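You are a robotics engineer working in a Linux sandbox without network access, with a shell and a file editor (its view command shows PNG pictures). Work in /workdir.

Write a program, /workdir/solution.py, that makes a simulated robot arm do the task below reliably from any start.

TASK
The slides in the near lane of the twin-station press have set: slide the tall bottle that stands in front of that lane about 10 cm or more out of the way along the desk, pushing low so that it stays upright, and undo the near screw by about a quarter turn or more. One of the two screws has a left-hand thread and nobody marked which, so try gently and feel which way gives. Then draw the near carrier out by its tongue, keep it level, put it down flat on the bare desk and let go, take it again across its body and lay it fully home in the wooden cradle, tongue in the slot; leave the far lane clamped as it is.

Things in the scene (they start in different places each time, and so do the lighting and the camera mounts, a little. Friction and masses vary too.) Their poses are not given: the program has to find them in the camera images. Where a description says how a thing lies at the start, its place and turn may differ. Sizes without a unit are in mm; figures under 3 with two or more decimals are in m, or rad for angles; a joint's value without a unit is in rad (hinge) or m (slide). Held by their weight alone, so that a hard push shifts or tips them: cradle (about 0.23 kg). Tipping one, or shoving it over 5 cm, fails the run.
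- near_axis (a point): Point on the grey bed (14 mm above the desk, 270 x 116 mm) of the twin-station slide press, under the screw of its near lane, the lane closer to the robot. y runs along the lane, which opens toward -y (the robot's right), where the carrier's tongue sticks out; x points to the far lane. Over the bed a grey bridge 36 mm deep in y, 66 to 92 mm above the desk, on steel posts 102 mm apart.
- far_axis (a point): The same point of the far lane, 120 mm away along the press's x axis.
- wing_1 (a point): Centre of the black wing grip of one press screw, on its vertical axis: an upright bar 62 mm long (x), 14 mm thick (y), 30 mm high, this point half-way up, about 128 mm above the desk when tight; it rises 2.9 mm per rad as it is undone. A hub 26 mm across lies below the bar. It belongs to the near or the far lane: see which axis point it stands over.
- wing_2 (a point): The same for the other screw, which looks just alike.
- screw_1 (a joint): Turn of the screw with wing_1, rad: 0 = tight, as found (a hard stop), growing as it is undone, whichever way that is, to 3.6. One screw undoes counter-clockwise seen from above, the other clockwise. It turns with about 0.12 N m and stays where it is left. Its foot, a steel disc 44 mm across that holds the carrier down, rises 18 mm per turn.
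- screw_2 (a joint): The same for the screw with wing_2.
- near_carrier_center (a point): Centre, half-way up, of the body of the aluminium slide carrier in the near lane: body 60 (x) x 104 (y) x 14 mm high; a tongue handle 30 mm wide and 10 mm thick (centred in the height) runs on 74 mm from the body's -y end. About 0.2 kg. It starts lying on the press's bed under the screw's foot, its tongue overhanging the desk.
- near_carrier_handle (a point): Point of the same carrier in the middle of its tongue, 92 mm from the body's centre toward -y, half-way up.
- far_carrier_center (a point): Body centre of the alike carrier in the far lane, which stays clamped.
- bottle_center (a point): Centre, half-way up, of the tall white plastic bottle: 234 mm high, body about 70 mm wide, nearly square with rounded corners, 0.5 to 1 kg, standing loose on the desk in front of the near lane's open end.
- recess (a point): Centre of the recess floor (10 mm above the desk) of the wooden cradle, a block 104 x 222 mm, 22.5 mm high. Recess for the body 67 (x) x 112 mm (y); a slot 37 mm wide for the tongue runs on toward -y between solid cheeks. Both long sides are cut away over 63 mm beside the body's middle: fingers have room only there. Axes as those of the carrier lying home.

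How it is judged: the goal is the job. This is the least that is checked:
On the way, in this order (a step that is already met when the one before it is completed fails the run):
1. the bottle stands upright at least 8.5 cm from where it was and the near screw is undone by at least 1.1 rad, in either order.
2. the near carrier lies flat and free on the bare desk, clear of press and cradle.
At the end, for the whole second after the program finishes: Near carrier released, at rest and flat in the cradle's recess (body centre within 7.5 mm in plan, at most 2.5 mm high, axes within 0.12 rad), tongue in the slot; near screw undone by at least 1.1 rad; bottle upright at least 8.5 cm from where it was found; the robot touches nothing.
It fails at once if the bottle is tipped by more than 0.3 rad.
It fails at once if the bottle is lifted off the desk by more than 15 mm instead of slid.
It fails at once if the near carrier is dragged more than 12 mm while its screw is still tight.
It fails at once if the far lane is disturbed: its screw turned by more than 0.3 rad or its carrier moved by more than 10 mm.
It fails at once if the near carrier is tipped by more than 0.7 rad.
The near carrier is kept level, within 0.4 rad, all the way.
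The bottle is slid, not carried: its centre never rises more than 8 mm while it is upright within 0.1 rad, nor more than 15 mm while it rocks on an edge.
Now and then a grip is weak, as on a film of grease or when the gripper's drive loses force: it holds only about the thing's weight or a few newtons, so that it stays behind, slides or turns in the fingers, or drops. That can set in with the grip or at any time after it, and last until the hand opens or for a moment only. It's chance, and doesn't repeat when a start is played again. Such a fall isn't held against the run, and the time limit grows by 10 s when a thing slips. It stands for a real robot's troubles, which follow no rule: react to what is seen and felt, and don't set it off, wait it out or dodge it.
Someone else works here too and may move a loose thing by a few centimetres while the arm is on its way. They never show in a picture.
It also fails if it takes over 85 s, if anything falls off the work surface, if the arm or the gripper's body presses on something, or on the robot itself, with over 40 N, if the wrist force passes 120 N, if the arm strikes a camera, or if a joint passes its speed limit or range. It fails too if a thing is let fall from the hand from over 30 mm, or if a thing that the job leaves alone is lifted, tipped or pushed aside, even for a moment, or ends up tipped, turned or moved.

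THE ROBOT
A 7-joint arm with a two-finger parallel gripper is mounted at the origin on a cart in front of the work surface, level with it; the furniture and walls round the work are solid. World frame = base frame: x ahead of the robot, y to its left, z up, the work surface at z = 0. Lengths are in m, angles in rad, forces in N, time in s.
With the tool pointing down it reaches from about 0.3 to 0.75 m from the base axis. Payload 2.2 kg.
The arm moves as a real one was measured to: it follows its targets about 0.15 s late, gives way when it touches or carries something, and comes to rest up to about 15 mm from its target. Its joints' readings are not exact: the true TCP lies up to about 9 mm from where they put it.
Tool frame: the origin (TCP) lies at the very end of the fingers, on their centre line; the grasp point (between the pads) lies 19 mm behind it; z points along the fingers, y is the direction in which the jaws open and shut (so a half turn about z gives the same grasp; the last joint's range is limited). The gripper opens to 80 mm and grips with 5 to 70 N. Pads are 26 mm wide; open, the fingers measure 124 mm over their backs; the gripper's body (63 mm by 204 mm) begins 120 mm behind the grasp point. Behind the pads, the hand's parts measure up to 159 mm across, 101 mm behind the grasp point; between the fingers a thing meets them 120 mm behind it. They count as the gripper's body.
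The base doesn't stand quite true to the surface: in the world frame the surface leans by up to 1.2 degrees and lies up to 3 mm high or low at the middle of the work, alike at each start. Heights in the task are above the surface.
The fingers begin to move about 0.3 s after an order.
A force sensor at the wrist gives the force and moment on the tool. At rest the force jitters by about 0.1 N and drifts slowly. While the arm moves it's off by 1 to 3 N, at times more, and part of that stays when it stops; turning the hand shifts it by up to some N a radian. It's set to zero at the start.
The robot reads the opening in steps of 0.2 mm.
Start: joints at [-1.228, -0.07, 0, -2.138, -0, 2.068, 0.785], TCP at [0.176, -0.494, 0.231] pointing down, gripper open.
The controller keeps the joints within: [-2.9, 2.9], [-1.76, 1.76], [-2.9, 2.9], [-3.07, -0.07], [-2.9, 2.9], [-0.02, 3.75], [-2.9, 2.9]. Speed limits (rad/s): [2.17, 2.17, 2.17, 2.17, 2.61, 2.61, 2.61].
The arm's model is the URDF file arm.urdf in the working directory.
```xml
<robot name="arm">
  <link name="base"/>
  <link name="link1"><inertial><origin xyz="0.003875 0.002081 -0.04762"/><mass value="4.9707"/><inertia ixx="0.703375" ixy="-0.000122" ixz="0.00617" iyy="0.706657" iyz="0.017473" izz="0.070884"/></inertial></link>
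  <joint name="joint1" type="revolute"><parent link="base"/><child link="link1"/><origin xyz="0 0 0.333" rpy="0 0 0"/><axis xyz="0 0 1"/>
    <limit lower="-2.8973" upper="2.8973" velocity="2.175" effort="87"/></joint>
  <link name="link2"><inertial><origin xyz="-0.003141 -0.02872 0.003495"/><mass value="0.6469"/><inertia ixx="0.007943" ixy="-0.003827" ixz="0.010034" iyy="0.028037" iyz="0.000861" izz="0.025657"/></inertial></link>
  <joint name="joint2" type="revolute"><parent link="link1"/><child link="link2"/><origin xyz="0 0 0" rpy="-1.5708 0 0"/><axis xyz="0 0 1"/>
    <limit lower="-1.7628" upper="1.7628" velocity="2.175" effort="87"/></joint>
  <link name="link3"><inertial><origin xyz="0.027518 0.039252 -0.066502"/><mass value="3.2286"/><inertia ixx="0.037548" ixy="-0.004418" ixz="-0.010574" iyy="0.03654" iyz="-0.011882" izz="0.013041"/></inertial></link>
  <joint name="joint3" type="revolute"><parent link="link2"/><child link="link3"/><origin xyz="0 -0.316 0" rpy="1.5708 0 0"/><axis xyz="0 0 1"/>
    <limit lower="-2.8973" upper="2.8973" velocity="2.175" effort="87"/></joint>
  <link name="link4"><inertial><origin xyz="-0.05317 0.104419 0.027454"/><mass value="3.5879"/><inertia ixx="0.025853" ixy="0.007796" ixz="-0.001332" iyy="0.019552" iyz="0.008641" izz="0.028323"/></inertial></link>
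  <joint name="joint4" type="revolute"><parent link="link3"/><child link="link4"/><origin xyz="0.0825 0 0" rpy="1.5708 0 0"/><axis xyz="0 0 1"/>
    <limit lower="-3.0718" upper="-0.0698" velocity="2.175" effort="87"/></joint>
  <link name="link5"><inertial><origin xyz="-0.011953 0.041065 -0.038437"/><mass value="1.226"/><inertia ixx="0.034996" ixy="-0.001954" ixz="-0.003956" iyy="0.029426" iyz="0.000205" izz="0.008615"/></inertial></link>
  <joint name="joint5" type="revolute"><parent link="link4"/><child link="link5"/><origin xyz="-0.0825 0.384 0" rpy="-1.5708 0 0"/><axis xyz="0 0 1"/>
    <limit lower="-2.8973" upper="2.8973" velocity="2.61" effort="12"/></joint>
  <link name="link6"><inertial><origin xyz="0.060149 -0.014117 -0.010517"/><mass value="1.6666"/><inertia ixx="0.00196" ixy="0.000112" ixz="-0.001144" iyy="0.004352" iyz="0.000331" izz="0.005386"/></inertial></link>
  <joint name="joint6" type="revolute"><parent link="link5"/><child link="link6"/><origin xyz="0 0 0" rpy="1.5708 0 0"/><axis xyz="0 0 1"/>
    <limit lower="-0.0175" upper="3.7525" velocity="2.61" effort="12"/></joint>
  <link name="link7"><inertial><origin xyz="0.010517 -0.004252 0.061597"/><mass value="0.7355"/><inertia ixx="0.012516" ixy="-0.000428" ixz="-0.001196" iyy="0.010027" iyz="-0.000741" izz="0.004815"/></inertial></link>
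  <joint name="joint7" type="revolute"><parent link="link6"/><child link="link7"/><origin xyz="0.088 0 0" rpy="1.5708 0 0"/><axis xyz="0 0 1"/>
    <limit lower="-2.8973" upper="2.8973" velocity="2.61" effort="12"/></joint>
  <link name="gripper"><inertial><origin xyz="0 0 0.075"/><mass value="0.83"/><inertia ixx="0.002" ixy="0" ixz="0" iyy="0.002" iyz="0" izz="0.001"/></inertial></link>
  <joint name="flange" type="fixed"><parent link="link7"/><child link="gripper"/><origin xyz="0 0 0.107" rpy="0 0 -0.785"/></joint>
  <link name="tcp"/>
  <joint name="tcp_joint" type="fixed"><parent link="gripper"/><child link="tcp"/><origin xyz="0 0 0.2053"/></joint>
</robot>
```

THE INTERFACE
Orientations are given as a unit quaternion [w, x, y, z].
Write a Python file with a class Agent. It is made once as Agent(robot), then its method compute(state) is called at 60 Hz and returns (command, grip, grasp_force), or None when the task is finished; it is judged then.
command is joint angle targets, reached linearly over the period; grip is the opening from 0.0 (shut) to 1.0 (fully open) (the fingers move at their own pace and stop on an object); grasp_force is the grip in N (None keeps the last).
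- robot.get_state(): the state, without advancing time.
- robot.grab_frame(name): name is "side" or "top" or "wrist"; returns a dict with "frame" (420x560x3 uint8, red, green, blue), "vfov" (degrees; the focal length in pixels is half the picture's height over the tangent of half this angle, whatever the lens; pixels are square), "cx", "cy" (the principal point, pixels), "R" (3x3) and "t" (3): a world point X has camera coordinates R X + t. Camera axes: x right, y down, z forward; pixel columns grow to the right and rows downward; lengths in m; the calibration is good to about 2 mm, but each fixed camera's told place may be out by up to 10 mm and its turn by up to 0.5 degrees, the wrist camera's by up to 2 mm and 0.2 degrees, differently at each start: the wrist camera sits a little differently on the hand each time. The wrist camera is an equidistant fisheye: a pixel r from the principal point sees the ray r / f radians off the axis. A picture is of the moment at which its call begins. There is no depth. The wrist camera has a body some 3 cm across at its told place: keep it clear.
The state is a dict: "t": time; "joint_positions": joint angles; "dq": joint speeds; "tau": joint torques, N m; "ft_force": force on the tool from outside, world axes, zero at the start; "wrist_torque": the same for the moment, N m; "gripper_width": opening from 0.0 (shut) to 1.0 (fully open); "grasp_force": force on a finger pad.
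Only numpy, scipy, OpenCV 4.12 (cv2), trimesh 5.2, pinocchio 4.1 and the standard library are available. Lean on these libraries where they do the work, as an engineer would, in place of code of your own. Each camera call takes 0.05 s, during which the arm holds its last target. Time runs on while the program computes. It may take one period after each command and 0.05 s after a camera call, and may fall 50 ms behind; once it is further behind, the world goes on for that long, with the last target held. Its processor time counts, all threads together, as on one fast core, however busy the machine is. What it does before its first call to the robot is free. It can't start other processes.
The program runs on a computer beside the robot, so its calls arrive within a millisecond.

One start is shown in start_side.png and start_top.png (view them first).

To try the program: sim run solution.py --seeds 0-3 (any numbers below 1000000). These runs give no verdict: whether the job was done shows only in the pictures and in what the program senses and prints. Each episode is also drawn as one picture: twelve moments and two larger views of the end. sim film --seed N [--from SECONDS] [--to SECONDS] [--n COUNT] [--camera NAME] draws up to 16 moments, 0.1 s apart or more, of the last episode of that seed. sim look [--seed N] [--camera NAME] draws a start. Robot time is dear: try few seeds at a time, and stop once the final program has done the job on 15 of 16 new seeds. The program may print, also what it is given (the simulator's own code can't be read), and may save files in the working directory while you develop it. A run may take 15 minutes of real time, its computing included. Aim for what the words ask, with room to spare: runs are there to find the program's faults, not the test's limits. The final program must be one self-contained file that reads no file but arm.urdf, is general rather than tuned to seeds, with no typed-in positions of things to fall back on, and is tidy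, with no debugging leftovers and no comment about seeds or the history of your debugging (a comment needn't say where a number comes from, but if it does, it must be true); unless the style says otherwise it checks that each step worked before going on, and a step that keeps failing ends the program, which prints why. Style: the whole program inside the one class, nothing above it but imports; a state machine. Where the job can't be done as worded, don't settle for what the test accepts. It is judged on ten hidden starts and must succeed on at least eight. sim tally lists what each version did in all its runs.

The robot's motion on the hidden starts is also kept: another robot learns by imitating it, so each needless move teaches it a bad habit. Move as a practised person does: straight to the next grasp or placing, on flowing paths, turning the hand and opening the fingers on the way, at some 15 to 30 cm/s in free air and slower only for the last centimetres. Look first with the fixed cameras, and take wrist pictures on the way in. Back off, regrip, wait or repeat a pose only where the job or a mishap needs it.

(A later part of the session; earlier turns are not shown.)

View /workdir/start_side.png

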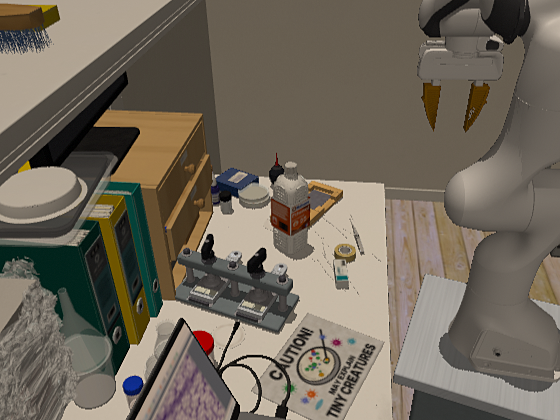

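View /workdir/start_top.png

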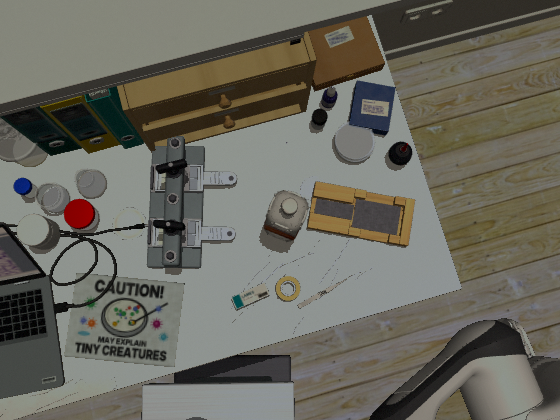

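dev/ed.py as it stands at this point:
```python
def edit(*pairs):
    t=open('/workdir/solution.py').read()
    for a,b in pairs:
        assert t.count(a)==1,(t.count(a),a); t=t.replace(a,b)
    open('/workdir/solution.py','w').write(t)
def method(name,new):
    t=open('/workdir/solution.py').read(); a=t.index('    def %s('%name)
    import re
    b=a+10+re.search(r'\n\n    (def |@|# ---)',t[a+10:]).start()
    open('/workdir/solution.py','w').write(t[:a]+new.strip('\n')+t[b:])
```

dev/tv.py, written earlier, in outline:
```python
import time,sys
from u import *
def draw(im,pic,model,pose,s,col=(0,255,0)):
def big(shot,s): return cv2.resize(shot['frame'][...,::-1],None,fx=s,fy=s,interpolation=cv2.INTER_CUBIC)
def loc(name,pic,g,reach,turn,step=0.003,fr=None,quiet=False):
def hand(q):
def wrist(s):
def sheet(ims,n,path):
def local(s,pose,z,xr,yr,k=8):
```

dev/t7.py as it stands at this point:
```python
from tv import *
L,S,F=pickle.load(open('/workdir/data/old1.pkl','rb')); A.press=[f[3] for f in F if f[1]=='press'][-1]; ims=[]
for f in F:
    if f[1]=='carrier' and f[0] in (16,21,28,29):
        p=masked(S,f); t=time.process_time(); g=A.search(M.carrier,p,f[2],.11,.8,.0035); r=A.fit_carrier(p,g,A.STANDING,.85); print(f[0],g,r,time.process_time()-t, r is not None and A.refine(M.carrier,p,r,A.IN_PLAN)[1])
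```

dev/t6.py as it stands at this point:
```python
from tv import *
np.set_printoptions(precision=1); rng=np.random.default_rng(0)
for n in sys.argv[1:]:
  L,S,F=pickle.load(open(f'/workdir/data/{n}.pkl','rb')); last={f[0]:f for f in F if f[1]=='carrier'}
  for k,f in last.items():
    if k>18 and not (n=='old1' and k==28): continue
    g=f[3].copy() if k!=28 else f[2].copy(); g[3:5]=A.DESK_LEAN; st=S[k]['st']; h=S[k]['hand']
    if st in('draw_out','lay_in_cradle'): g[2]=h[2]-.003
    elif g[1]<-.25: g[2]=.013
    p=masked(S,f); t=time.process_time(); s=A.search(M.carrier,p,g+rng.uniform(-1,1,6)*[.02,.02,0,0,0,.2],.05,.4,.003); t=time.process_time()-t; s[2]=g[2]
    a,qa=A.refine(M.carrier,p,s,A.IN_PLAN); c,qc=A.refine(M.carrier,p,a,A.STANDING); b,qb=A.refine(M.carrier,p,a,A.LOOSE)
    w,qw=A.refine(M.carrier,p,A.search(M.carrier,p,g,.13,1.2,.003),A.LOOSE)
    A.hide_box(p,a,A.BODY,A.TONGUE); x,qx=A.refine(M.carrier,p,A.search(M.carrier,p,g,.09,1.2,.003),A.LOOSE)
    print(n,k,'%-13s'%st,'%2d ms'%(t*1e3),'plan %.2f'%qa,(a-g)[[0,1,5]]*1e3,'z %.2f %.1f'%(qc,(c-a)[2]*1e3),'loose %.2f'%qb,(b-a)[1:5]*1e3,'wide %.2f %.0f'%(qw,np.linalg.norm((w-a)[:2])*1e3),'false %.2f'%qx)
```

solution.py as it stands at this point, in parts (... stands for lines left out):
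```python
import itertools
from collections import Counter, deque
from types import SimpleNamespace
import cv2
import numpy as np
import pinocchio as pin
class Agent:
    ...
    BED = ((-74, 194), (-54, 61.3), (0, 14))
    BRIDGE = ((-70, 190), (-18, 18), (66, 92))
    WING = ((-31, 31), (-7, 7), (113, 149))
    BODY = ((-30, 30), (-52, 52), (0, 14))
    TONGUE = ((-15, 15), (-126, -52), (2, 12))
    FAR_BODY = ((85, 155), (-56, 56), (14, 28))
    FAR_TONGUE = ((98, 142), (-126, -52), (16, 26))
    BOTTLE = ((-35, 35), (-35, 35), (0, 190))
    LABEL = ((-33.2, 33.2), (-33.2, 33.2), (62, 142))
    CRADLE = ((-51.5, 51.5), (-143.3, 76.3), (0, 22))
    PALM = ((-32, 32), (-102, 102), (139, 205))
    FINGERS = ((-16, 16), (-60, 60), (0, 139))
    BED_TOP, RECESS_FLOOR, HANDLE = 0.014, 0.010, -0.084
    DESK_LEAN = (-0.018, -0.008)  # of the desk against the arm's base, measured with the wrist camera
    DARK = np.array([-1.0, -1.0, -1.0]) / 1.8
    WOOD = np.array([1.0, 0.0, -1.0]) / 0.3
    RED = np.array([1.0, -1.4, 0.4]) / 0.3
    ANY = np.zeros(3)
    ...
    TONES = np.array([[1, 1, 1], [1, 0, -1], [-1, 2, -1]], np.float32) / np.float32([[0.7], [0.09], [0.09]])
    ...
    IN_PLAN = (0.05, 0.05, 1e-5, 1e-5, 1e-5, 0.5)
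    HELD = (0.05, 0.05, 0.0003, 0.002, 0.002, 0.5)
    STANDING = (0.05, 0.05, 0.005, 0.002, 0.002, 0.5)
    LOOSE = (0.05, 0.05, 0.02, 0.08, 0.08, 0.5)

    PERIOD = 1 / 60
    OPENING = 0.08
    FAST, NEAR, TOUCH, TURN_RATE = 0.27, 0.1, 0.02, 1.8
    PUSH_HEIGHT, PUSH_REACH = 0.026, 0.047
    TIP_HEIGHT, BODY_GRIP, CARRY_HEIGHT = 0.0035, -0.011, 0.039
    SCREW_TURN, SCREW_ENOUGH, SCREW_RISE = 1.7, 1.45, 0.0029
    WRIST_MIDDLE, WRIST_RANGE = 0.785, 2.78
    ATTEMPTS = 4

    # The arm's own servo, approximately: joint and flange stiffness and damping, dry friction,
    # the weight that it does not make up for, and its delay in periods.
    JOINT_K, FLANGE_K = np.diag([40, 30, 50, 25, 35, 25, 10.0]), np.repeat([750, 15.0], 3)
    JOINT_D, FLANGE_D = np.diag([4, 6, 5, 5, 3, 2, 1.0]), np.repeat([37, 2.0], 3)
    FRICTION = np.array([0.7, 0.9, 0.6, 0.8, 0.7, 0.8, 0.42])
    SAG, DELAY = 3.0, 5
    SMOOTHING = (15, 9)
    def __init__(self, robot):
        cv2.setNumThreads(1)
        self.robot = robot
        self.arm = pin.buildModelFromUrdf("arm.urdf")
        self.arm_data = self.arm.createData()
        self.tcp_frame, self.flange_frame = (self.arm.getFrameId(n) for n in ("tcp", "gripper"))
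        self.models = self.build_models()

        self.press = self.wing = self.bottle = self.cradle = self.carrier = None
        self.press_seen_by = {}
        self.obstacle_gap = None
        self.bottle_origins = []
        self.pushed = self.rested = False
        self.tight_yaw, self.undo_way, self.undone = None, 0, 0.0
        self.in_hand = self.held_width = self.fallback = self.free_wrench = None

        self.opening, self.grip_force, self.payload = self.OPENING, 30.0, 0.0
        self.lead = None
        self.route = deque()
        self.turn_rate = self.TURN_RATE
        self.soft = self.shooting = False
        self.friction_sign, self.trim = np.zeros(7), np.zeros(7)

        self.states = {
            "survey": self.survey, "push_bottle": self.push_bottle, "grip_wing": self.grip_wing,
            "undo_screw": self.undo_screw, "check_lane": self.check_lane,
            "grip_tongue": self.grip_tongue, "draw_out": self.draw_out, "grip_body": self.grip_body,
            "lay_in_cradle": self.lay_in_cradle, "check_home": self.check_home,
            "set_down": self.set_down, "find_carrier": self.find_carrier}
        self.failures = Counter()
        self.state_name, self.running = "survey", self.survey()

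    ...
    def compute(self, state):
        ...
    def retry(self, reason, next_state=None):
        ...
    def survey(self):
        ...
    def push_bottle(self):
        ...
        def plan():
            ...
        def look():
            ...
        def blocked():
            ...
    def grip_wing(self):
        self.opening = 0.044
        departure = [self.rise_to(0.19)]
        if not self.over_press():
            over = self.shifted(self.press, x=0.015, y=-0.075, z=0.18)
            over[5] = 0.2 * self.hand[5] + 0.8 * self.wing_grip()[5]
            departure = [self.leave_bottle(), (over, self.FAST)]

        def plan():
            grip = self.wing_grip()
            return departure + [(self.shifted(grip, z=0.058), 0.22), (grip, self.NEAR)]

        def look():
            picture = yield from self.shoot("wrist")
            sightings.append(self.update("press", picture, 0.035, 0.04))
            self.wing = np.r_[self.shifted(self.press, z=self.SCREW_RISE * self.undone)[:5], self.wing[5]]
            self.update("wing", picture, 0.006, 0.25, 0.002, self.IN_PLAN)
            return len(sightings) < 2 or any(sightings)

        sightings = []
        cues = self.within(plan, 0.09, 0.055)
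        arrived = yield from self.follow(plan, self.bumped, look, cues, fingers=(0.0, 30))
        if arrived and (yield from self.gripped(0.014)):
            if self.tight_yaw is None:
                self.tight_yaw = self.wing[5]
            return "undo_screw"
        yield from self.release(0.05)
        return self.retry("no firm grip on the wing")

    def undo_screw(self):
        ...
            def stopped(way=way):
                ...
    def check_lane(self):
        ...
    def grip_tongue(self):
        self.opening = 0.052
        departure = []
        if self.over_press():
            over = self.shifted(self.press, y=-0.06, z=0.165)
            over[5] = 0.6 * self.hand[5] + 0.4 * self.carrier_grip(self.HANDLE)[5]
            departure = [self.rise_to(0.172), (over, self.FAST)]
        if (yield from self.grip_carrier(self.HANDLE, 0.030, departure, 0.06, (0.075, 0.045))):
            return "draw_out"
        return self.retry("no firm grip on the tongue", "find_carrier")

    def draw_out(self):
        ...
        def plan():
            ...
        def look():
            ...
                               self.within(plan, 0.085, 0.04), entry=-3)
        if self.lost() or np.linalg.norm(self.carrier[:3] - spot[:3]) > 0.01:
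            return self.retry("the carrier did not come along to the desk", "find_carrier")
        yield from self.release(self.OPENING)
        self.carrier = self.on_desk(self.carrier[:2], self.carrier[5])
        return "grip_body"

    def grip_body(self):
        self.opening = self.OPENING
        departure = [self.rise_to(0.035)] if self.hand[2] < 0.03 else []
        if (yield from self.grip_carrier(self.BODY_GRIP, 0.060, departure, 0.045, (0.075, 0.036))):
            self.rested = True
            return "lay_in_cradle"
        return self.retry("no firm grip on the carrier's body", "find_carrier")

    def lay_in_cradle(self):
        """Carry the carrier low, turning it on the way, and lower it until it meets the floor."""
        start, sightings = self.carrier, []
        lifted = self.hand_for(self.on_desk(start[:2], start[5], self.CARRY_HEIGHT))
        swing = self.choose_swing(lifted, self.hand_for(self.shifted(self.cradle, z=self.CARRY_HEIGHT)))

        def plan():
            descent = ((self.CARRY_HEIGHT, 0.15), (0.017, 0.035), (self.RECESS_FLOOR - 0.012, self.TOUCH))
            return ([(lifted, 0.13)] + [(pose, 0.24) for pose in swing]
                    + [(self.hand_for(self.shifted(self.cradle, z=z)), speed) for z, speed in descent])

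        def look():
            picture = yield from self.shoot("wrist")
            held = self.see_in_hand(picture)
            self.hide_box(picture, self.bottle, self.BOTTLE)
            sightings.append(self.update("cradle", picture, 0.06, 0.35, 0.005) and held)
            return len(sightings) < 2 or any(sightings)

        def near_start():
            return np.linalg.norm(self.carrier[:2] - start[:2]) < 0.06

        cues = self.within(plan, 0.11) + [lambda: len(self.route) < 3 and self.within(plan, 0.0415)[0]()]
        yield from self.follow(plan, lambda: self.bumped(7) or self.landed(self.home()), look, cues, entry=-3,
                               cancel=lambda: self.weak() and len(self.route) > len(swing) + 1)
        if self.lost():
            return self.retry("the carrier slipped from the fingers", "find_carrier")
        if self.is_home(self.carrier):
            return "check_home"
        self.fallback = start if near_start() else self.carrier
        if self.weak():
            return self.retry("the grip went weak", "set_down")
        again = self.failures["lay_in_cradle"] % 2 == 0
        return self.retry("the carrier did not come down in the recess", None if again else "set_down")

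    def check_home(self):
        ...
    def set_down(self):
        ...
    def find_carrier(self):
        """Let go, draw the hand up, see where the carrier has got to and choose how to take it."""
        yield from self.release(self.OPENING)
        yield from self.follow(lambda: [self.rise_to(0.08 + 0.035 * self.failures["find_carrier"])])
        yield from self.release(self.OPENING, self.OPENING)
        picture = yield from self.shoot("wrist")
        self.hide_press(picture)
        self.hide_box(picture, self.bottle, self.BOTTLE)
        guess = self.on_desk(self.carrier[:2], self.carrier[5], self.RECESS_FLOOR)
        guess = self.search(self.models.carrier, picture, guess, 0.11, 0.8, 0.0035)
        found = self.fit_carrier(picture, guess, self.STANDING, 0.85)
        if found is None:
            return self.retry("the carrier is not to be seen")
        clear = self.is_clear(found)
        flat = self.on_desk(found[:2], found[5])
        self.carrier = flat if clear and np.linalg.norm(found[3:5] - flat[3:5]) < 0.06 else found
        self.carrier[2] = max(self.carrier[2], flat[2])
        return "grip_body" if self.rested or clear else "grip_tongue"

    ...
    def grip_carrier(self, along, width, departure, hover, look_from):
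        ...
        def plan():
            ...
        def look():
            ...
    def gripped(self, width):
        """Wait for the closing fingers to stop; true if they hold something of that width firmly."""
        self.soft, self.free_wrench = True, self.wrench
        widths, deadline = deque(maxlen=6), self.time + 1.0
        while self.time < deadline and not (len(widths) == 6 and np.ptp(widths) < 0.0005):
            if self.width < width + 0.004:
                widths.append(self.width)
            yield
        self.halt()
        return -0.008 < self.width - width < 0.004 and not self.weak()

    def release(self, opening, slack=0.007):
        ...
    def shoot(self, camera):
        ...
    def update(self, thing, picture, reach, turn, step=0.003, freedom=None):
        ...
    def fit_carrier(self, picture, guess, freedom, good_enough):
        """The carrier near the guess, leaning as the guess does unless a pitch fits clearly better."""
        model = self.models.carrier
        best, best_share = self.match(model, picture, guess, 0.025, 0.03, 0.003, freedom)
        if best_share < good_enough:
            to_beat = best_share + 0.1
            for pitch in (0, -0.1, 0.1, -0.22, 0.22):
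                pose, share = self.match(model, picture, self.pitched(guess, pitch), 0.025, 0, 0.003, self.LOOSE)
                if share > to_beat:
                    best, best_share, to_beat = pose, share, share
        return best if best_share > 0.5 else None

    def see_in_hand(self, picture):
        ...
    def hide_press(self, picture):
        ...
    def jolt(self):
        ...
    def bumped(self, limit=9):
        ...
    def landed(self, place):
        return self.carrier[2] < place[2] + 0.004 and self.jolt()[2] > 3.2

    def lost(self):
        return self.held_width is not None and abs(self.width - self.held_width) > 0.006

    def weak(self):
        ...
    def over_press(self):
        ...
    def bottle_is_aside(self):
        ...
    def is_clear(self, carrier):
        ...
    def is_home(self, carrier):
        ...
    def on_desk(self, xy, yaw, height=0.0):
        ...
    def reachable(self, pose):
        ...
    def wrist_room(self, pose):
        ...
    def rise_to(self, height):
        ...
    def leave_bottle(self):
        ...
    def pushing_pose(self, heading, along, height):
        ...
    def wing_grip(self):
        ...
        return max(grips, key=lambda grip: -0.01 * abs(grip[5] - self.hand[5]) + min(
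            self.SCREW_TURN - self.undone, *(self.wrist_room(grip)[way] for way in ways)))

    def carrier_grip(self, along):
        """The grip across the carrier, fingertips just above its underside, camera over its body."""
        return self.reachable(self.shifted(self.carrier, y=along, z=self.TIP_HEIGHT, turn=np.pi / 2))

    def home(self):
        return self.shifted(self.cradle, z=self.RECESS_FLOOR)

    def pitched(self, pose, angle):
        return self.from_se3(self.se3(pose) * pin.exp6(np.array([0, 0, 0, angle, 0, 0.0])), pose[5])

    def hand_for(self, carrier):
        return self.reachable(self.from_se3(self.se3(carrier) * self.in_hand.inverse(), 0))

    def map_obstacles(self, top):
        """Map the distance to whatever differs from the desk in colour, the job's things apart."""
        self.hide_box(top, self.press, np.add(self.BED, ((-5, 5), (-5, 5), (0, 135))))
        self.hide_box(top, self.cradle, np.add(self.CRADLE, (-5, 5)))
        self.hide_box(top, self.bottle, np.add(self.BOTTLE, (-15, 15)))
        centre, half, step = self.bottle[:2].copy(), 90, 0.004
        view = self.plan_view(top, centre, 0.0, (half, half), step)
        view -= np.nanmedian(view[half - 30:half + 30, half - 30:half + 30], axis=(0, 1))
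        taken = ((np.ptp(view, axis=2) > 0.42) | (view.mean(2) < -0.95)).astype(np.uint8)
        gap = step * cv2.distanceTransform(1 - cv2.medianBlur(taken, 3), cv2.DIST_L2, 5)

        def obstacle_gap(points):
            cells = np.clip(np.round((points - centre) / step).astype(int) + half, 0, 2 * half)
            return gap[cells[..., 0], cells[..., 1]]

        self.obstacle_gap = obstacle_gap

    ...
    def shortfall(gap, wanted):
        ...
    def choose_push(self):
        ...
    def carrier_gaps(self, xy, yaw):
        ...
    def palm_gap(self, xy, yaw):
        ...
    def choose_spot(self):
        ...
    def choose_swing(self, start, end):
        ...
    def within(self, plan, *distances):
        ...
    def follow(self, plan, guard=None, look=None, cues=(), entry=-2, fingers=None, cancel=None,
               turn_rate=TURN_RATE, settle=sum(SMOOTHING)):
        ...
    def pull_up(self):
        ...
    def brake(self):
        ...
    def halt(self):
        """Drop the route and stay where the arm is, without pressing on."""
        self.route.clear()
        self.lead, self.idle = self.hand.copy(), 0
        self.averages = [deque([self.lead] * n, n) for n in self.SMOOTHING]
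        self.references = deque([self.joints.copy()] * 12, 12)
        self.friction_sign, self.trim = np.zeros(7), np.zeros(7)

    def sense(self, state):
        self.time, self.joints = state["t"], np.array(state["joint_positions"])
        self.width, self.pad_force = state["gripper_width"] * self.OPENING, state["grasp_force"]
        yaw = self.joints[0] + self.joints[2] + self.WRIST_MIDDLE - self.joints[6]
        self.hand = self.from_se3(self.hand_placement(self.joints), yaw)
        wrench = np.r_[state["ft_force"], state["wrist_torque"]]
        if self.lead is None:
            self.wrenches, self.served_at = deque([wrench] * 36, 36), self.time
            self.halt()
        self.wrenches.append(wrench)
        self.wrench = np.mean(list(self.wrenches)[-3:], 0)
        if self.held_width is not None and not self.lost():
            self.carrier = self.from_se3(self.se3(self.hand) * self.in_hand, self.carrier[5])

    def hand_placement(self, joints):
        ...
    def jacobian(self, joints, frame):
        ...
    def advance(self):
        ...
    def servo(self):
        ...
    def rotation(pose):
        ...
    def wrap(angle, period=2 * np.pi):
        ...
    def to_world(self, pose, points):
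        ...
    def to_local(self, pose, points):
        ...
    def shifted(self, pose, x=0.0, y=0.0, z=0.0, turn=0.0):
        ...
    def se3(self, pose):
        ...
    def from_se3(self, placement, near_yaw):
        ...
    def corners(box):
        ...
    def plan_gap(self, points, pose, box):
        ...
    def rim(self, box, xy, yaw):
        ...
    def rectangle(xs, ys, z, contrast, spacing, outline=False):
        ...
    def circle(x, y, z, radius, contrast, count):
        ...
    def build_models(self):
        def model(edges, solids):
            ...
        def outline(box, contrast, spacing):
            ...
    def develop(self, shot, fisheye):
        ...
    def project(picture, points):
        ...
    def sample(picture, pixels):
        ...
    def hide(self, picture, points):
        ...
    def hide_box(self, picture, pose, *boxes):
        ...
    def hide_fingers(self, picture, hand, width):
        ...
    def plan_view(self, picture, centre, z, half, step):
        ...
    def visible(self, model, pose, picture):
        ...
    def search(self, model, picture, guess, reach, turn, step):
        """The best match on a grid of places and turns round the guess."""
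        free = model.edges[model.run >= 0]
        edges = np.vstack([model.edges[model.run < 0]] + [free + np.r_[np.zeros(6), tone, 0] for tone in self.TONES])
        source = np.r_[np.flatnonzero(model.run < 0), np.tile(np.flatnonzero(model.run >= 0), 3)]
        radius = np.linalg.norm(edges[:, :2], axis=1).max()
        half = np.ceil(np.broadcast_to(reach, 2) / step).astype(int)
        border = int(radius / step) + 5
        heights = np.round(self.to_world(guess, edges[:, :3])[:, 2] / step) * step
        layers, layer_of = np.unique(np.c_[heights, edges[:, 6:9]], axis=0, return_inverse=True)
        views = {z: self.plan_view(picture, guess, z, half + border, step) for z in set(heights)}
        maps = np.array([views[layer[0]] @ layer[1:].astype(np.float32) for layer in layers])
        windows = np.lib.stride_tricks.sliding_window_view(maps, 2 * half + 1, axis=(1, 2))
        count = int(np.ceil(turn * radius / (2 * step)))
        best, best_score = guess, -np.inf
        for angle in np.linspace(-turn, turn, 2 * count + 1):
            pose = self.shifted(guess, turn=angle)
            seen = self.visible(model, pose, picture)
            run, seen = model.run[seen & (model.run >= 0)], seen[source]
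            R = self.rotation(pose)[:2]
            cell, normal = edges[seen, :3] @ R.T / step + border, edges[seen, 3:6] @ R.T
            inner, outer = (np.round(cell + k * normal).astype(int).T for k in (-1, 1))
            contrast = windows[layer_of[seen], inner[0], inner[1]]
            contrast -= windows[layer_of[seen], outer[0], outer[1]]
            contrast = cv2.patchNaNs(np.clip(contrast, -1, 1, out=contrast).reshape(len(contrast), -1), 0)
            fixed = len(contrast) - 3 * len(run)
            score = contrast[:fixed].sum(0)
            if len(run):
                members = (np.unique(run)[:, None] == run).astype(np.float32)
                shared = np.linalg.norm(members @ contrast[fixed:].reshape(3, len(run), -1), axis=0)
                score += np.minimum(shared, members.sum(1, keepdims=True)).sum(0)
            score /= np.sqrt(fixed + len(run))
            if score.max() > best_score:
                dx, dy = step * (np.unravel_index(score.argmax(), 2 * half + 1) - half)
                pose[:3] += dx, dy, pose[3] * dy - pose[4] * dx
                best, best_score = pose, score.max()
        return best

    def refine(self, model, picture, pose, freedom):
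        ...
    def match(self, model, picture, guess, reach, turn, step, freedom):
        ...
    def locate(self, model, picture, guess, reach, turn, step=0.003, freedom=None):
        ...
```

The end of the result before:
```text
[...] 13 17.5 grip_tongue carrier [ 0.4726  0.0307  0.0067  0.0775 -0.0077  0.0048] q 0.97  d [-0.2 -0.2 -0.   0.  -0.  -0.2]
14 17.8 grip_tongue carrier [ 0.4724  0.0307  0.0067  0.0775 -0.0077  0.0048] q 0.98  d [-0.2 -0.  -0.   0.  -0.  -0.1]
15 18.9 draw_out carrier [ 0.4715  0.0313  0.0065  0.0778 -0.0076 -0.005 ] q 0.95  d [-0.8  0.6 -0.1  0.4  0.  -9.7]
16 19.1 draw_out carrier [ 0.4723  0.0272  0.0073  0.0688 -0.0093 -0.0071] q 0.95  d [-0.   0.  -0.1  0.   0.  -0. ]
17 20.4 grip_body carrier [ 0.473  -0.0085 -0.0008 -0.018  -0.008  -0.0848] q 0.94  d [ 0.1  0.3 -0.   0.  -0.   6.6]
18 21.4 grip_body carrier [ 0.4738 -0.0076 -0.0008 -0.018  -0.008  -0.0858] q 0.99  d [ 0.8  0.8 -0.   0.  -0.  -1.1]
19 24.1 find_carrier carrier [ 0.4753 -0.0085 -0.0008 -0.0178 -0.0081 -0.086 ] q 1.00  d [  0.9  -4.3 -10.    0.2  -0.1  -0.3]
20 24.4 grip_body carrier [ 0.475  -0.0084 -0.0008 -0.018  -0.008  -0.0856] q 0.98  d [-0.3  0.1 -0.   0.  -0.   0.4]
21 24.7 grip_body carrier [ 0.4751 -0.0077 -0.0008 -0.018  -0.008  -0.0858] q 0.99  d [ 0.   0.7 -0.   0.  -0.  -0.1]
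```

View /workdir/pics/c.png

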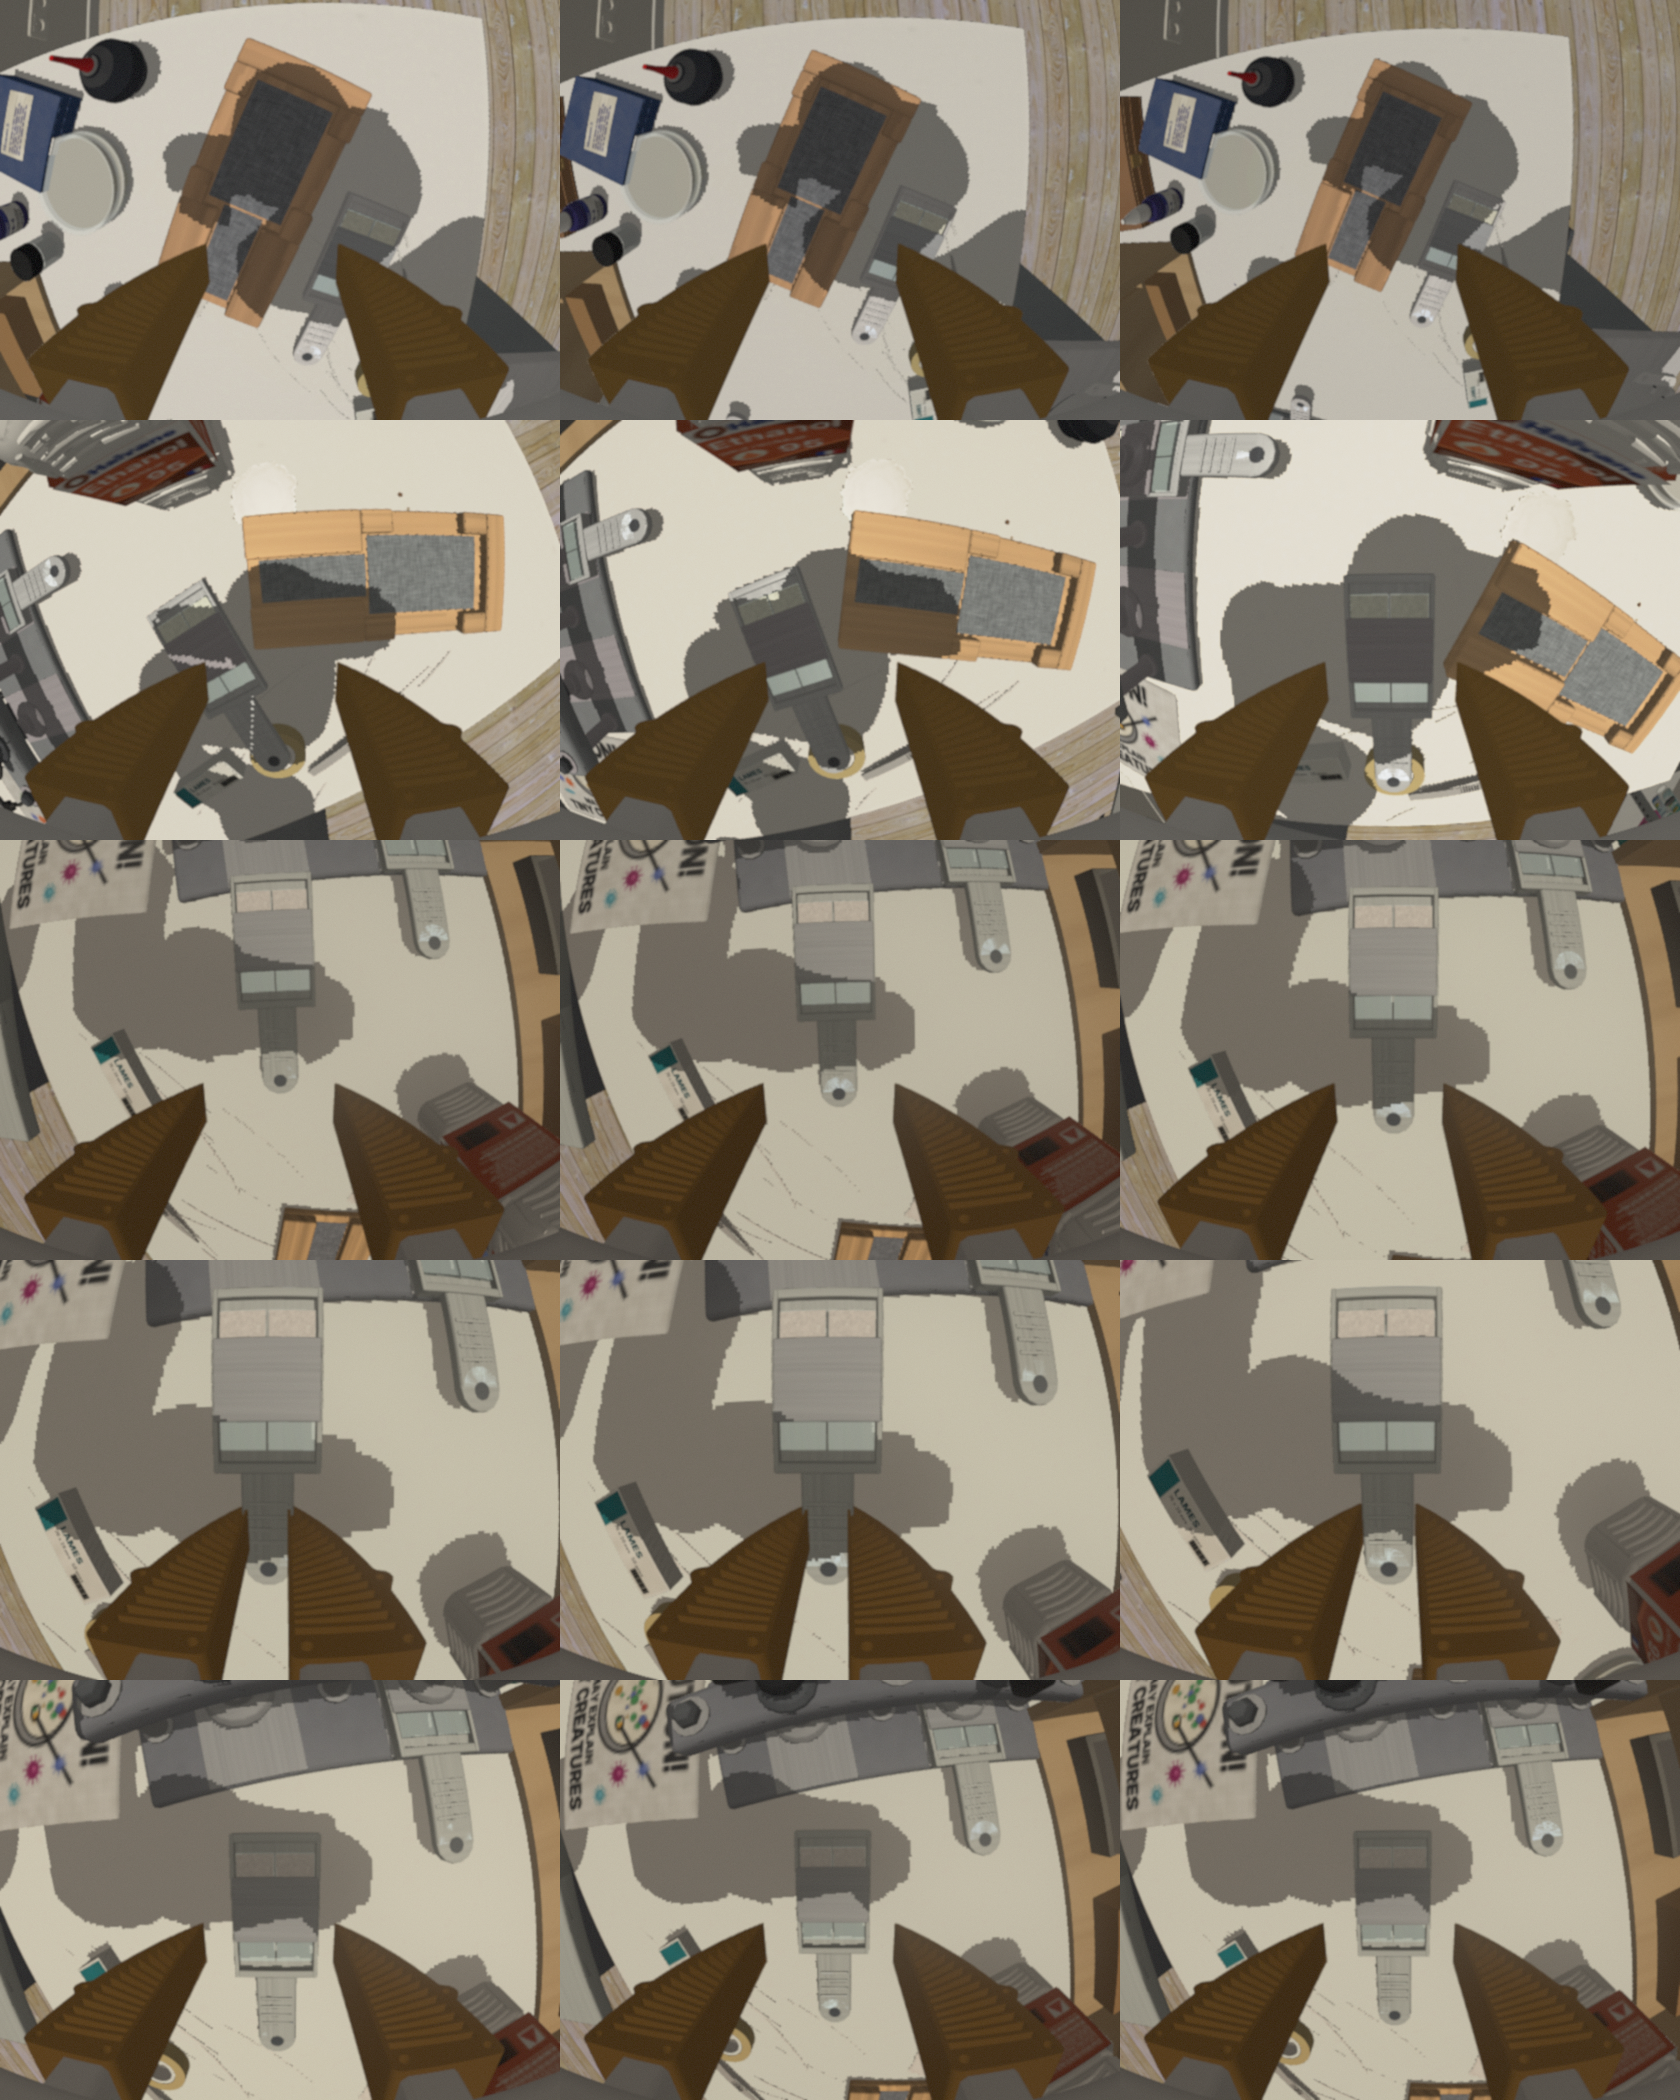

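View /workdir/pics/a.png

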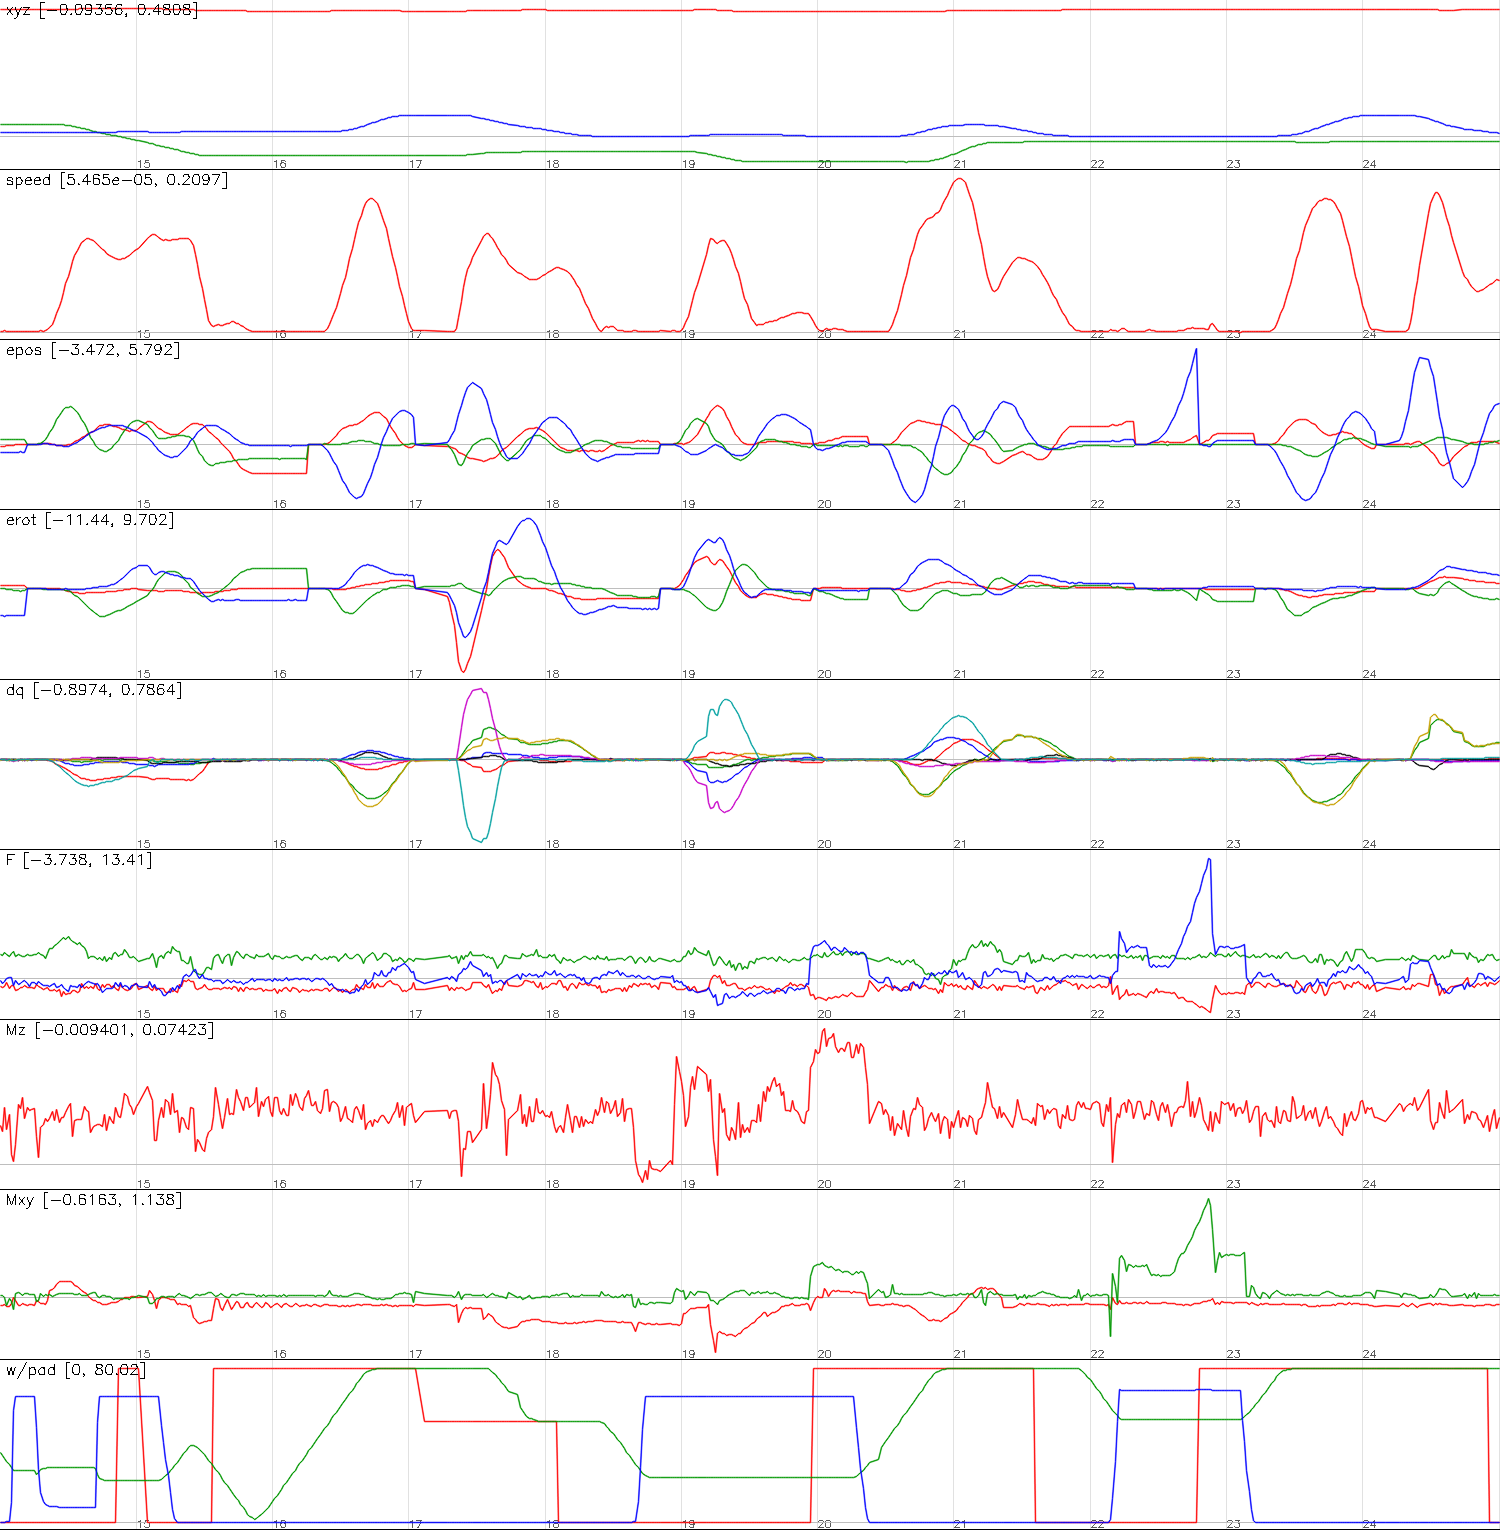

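```bash
cd /workdir/dev; for i in 0 1 3; do cp ../data/run$i.pkl ../data/flt$i.pkl; done; python - <<'E'
from ed import *
edit(("""                score += np.minimum(shared, members.sum(1, keepdims=True)).sum(0)
""","""                score = 3 * score + np.minimum(shared, members.sum(1, keepdims=True)).sum(0)
"""),
("        return best if best_share > 0.5 else None","        return best if best_share > 0.56 else None"),
("ATTEMPTS = 4","ATTEMPTS = 5"),
("    SCREW_TURN,","    WING_FORCE, CARRIER_FORCE = 30.0, 55.0\n    SCREW_TURN,"),
("fingers=(0.0, 30))","fingers=(0.0, self.WING_FORCE))"),("self.OPENING, 30.0, 0.0","self.OPENING, self.WING_FORCE, 0.0"),
("        return self.carrier[2] < place[2] + 0.004 and self.jolt()[2] > 3.2","        return len(self.route) < 2 and self.carrier[2] < place[2] + 0.004 and self.jolt()[2] > 3.2"),
("abs(self.width - self.held_width) > 0.006","abs(self.width - self.held_width) > 0.009"),
("return -0.008 < self.width - width < 0.004 and not self.weak()","return max(width - 0.012, width / 3) < self.width < width + 0.004 and not self.weak()"),
("""        self.references = deque([self.joints.copy()] * 12, 12)
""","""        self.references = deque([self.joints] * 12, 12)
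        self.wrenches = deque([self.wrench] * 36, 36)
"""),
("self.wrenches, self.served_at = deque([wrench] * 36, 36), self.time","self.wrench, self.served_at = wrench, self.time"),
("if self.held_width is not None and not self.lost():","if self.held_width is not None and not self.lost() and self.pad_force > 0.5:"),
("""        if (yield from self.grip_carrier(self.HANDLE, 0.030, departure, 0.06, (0.075, 0.045))):""","""        if (yield from self.grip_carrier(self.HANDLE, departure, 0.06, (0.075, 0.045))):"""),
("        self.opening = 0.052\n        departure = []","        departure = []"),
('''"set_down": self.set_down,''','''"free_carrier": self.free_carrier, "set_down": self.set_down,'''),
("""        return "grip_body" if self.rested or clear else "grip_tongue"
""","""        if not (self.rested or clear):
            return "grip_tongue"
        self.hide_box(picture, found, self.BODY, self.TONGUE)
        self.update("cradle", picture, 0.05, 0.3, 0.005, self.IN_PLAN)
        return "grip_body" if self.choose_grip() in self.BODY_GRIPS else "free_carrier"
"""),
("TIP_HEIGHT, BODY_GRIP, CARRY_HEIGHT = 0.0035, -0.011, 0.039","""TIP_HEIGHT, CARRY_HEIGHT = 0.0035, 0.039
    # Where along the carrier it may be gripped, best first; only the first set fits the cutaways.
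    BODY_GRIPS, SPARE_GRIPS = (-0.011, 0.0, 0.011), (-0.036, 0.036, -0.075, -0.1)"""),
("    def map_obstacles(self, top):","""    def choose_grip(self):
        \"\"\"Where along the carrier the fingers have the most room, the preferred grips first.\"\"\"
        def crowding(along):
            hand, half = self.carrier_grip(along), self.carrier_width(along) / 2
            tips = self.to_world(hand, [[x, side * (half + y), z] for x in (-0.015, 0, 0.015) for side in (-1, 1)
                                        for y, z in ((0.002, 0), (0.008, 0), (0.016, 0), (0.022, 0.014))])
            local, solids = self.to_local(self.cradle, tips)[:, None], self.models.cradle.solids
            in_cradle = ((local > solids[..., 0]) & (local < solids[..., 1])).all(2).any(1)
            return (in_cradle.sum() + (self.obstacle_gap(tips[:, :2]) < 0.004).sum()
                    + 10 * (self.palm_gap(hand[:2], hand[5])[0] < 0.005))

        return min(self.BODY_GRIPS + self.SPARE_GRIPS, key=lambda along: crowding(along) + 2 * self.misses[along])

    def map_obstacles(self, top):"""),
("    def home(self):","""    def carrier_width(self, along):
        return np.ptp((self.TONGUE if 1000 * along < self.BODY[1][0] else self.BODY)[0]) / 1000

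    def home(self):"""),
("        self.failures = Counter()\n","        self.failures, self.misses = Counter(), Counter()\n"),
("""        def near_start():
            return np.linalg.norm(self.carrier[:2] - start[:2]) < 0.06

""",""),
("start if near_start() else self.carrier","start if np.linalg.norm(self.carrier[:2] - start[:2]) < 0.06 else self.carrier"),
)
method('grip_body','''
    def grip_body(self):
        departure = [self.rise_to(0.035)] if self.hand[2] < 0.03 else []
        along = self.choose_grip() if self.rested else self.BODY_GRIPS[0]
        if (yield from self.grip_carrier(along, departure, 0.045, (0.07, 0.036))):
            return "lay_in_cradle"
        return self.retry("no firm grip on the carrier's body", "find_carrier")
''')
method('set_down','''
    def free_carrier(self):
        """Take a hemmed-in carrier wherever the fingers fit, to set it down where there is room."""
        if not (yield from self.grip_carrier(self.choose_grip(), [], 0.045, (0.07, 0.036))):
            return self.retry("no firm grip on the carrier", "find_carrier")
        self.fallback = self.choose_spot()
        lifted, above = (self.hand_for(self.on_desk(pose[:2], pose[5], self.CARRY_HEIGHT))
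                         for pose in (self.carrier, self.fallback))
        legs = [(lifted, self.NEAR)] + [(pose, 0.18) for pose in self.choose_swing(lifted, above) + [above]]
        if not (yield from self.follow(lambda: legs, self.bumped, settle=8)):
            self.fallback = self.carrier
        return "set_down"

    def set_down(self):
        """Lower a badly held carrier until it meets something, so that it can be taken afresh."""
        place = self.hand_for(self.fallback)
        above, below = (self.shifted(place, z=z) for z in (0.008, -self.CARRY_HEIGHT - 0.005))
        above[2] = min(above[2], self.lead[2])
        yield from self.follow(lambda: [(above, self.NEAR), (below, 0.025)], lambda: self.jolt()[2] > 5)
        return "find_carrier"
''')
method('grip_carrier','''
    def grip_carrier(self, along, departure, hover, look_from):
        """Come down over the carrier and close across it; true if the grip is good."""
        width, shut, sightings = self.carrier_width(along), (0.0, self.CARRIER_FORCE), []
        self.opening = min(width + 0.02, self.OPENING)

        def plan():
            grip = self.carrier_grip(along)
            return departure + [(self.shifted(grip, z=hover), 0.2), (grip, 0.085)]

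        def look():
            picture = yield from self.shoot("wrist")
            self.hide_press(picture)
            sightings.append(self.update("carrier", picture, 0.045, 0.35, freedom=self.IN_PLAN))
            self.rested |= sightings[-1] and self.is_clear(self.carrier)
            return len(sightings) < len(look_from) or (any(sightings) and (self.rested or along == self.HANDLE))

        arrived = yield from self.follow(plan, lambda: self.bumped(7), look,
                                         self.within(plan, *look_from), fingers=shut)
        if not arrived and np.linalg.norm((self.hand - self.carrier_grip(along))[:3]) < 0.006:
            touched = self.shifted(self.hand, z=0.001)
            arrived = yield from self.follow(lambda: [(touched, self.NEAR)], fingers=shut)
        if not arrived:
            self.misses[along] += 1
        if not (arrived and (yield from self.gripped(width))):
            return False
        self.misses.clear()
        self.in_hand = self.se3(self.hand).inverse() * self.se3(self.carrier)
        self.held_width, self.soft, self.payload = self.width, False, 2.0
        return True
''')
E
cat > t7.py <<'E'
from tv import *
rng=np.random.default_rng(1)
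for n in ('flt0','flt1','flt3','old1','old2'):
  L,S,F=pickle.load(open(f'/workdir/data/{n}.pkl','rb')); last=lambda w:[f[3] for f in F if f[1]==w and f[5]][-1]
  A.press,A.bottle=last('press'),[f[3] for f in F if f[1]=='bottle'][1]; A.cradle=[f[3] for f in F if f[1]=='cradle'][0]; A.map_obstacles(A.develop(S[0],False)); A.bottle,A.cradle=last('bottle'),last('cradle')
  for k,f in list({f[0]:f for f in F if f[1]=='carrier' and S[f[0]]['st']=='find_carrier'}.items())[:4]:
        h=S[k]['hand']; p=masked(S,f); t=time.process_time(); g=A.search(M.carrier,p,A.on_desk(h[:2],h[5]-np.pi/2,.01),.11,.8,.0035); r=A.fit_carrier(p,g,A.STANDING,.85); A.carrier=r
        print(n,k,r,r is not None and (round(A.refine(M.carrier,p,r,A.IN_PLAN)[1],2),A.choose_grip()))
E
OMP_NUM_THREADS=1 python t7.py
```

```text
flt0 16 [ 0.4165 -0.2863  0.0015 -0.0184 -0.0079 -3.3038] (np.float64(0.95), -0.011)
flt0 17 [ 0.4166 -0.2868  0.0019 -0.0185 -0.0079 -3.3051] (np.float64(0.95), -0.011)
flt0 18 [ 0.417  -0.2876  0.0022 -0.0183 -0.0079 -3.3047] (np.float64(0.93), -0.011)
flt1 12 [ 0.4728  0.0309  0.0066  0.0771 -0.0078  0.005 ] (np.float64(0.98), -0.011)
flt1 19 [ 0.4753 -0.0085 -0.0008 -0.0178 -0.0081 -0.086 ] (np.float64(1.0), -0.011)
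flt1 22 [ 0.4763 -0.0084 -0.0005 -0.0178 -0.0081 -0.0854] (np.float64(0.98), -0.011)
flt3 11 [ 0.4604  0.0516  0.0098 -0.018  -0.0081  0.0268] (np.float64(0.73), -0.011)
flt3 18 [ 0.4641 -0.1296  0.0076 -0.0426  0.0926 -1.3618] (np.float64(0.95), -0.036)
flt3 21 [ 0.4647 -0.1291  0.0078 -0.0525  0.097  -1.3522] (np.float64(0.98), -0.036)
flt3 24 [ 0.4648 -0.1289  0.0078 -0.0498  0.0958 -1.3519] (np.float64(0.98), -0.036)
old1 16 [ 0.4985 -0.3821  0.0155 -0.0186 -0.0079 -3.303 ] (np.float64(0.84), -0.011)
old1 21 [ 0.5012 -0.3805  0.0149 -0.0185 -0.0079 -3.2761] (np.float64(0.93), -0.011)
old1 28 [ 0.5017 -0.3799  0.0287  0.0206 -0.0388 -3.2859] (np.float64(0.83), -0.011)
old1 29 [ 0.5009 -0.3812  0.0329 -0.0098 -0.0218 -3.2915] (np.float64(0.91), -0.011)
old2 14 [ 0.4574 -0.0361 -0.0006 -0.0178 -0.0081 -0.1647] (np.float64(0.98), -0.011)
old2 17 [ 0.461  -0.0365 -0.0005 -0.0179 -0.0081 -0.1618] (np.float64(0.95), -0.011)
old2 20 [ 0.4628 -0.0369 -0.0007 -0.0178 -0.0081 -0.16  ] (np.float64(0.94), -0.011)
old2 23 [ 0.4659 -0.0371 -0.0001 -0.0179 -0.0081 -0.1567] (np.float64(0.98), -0.011)
```

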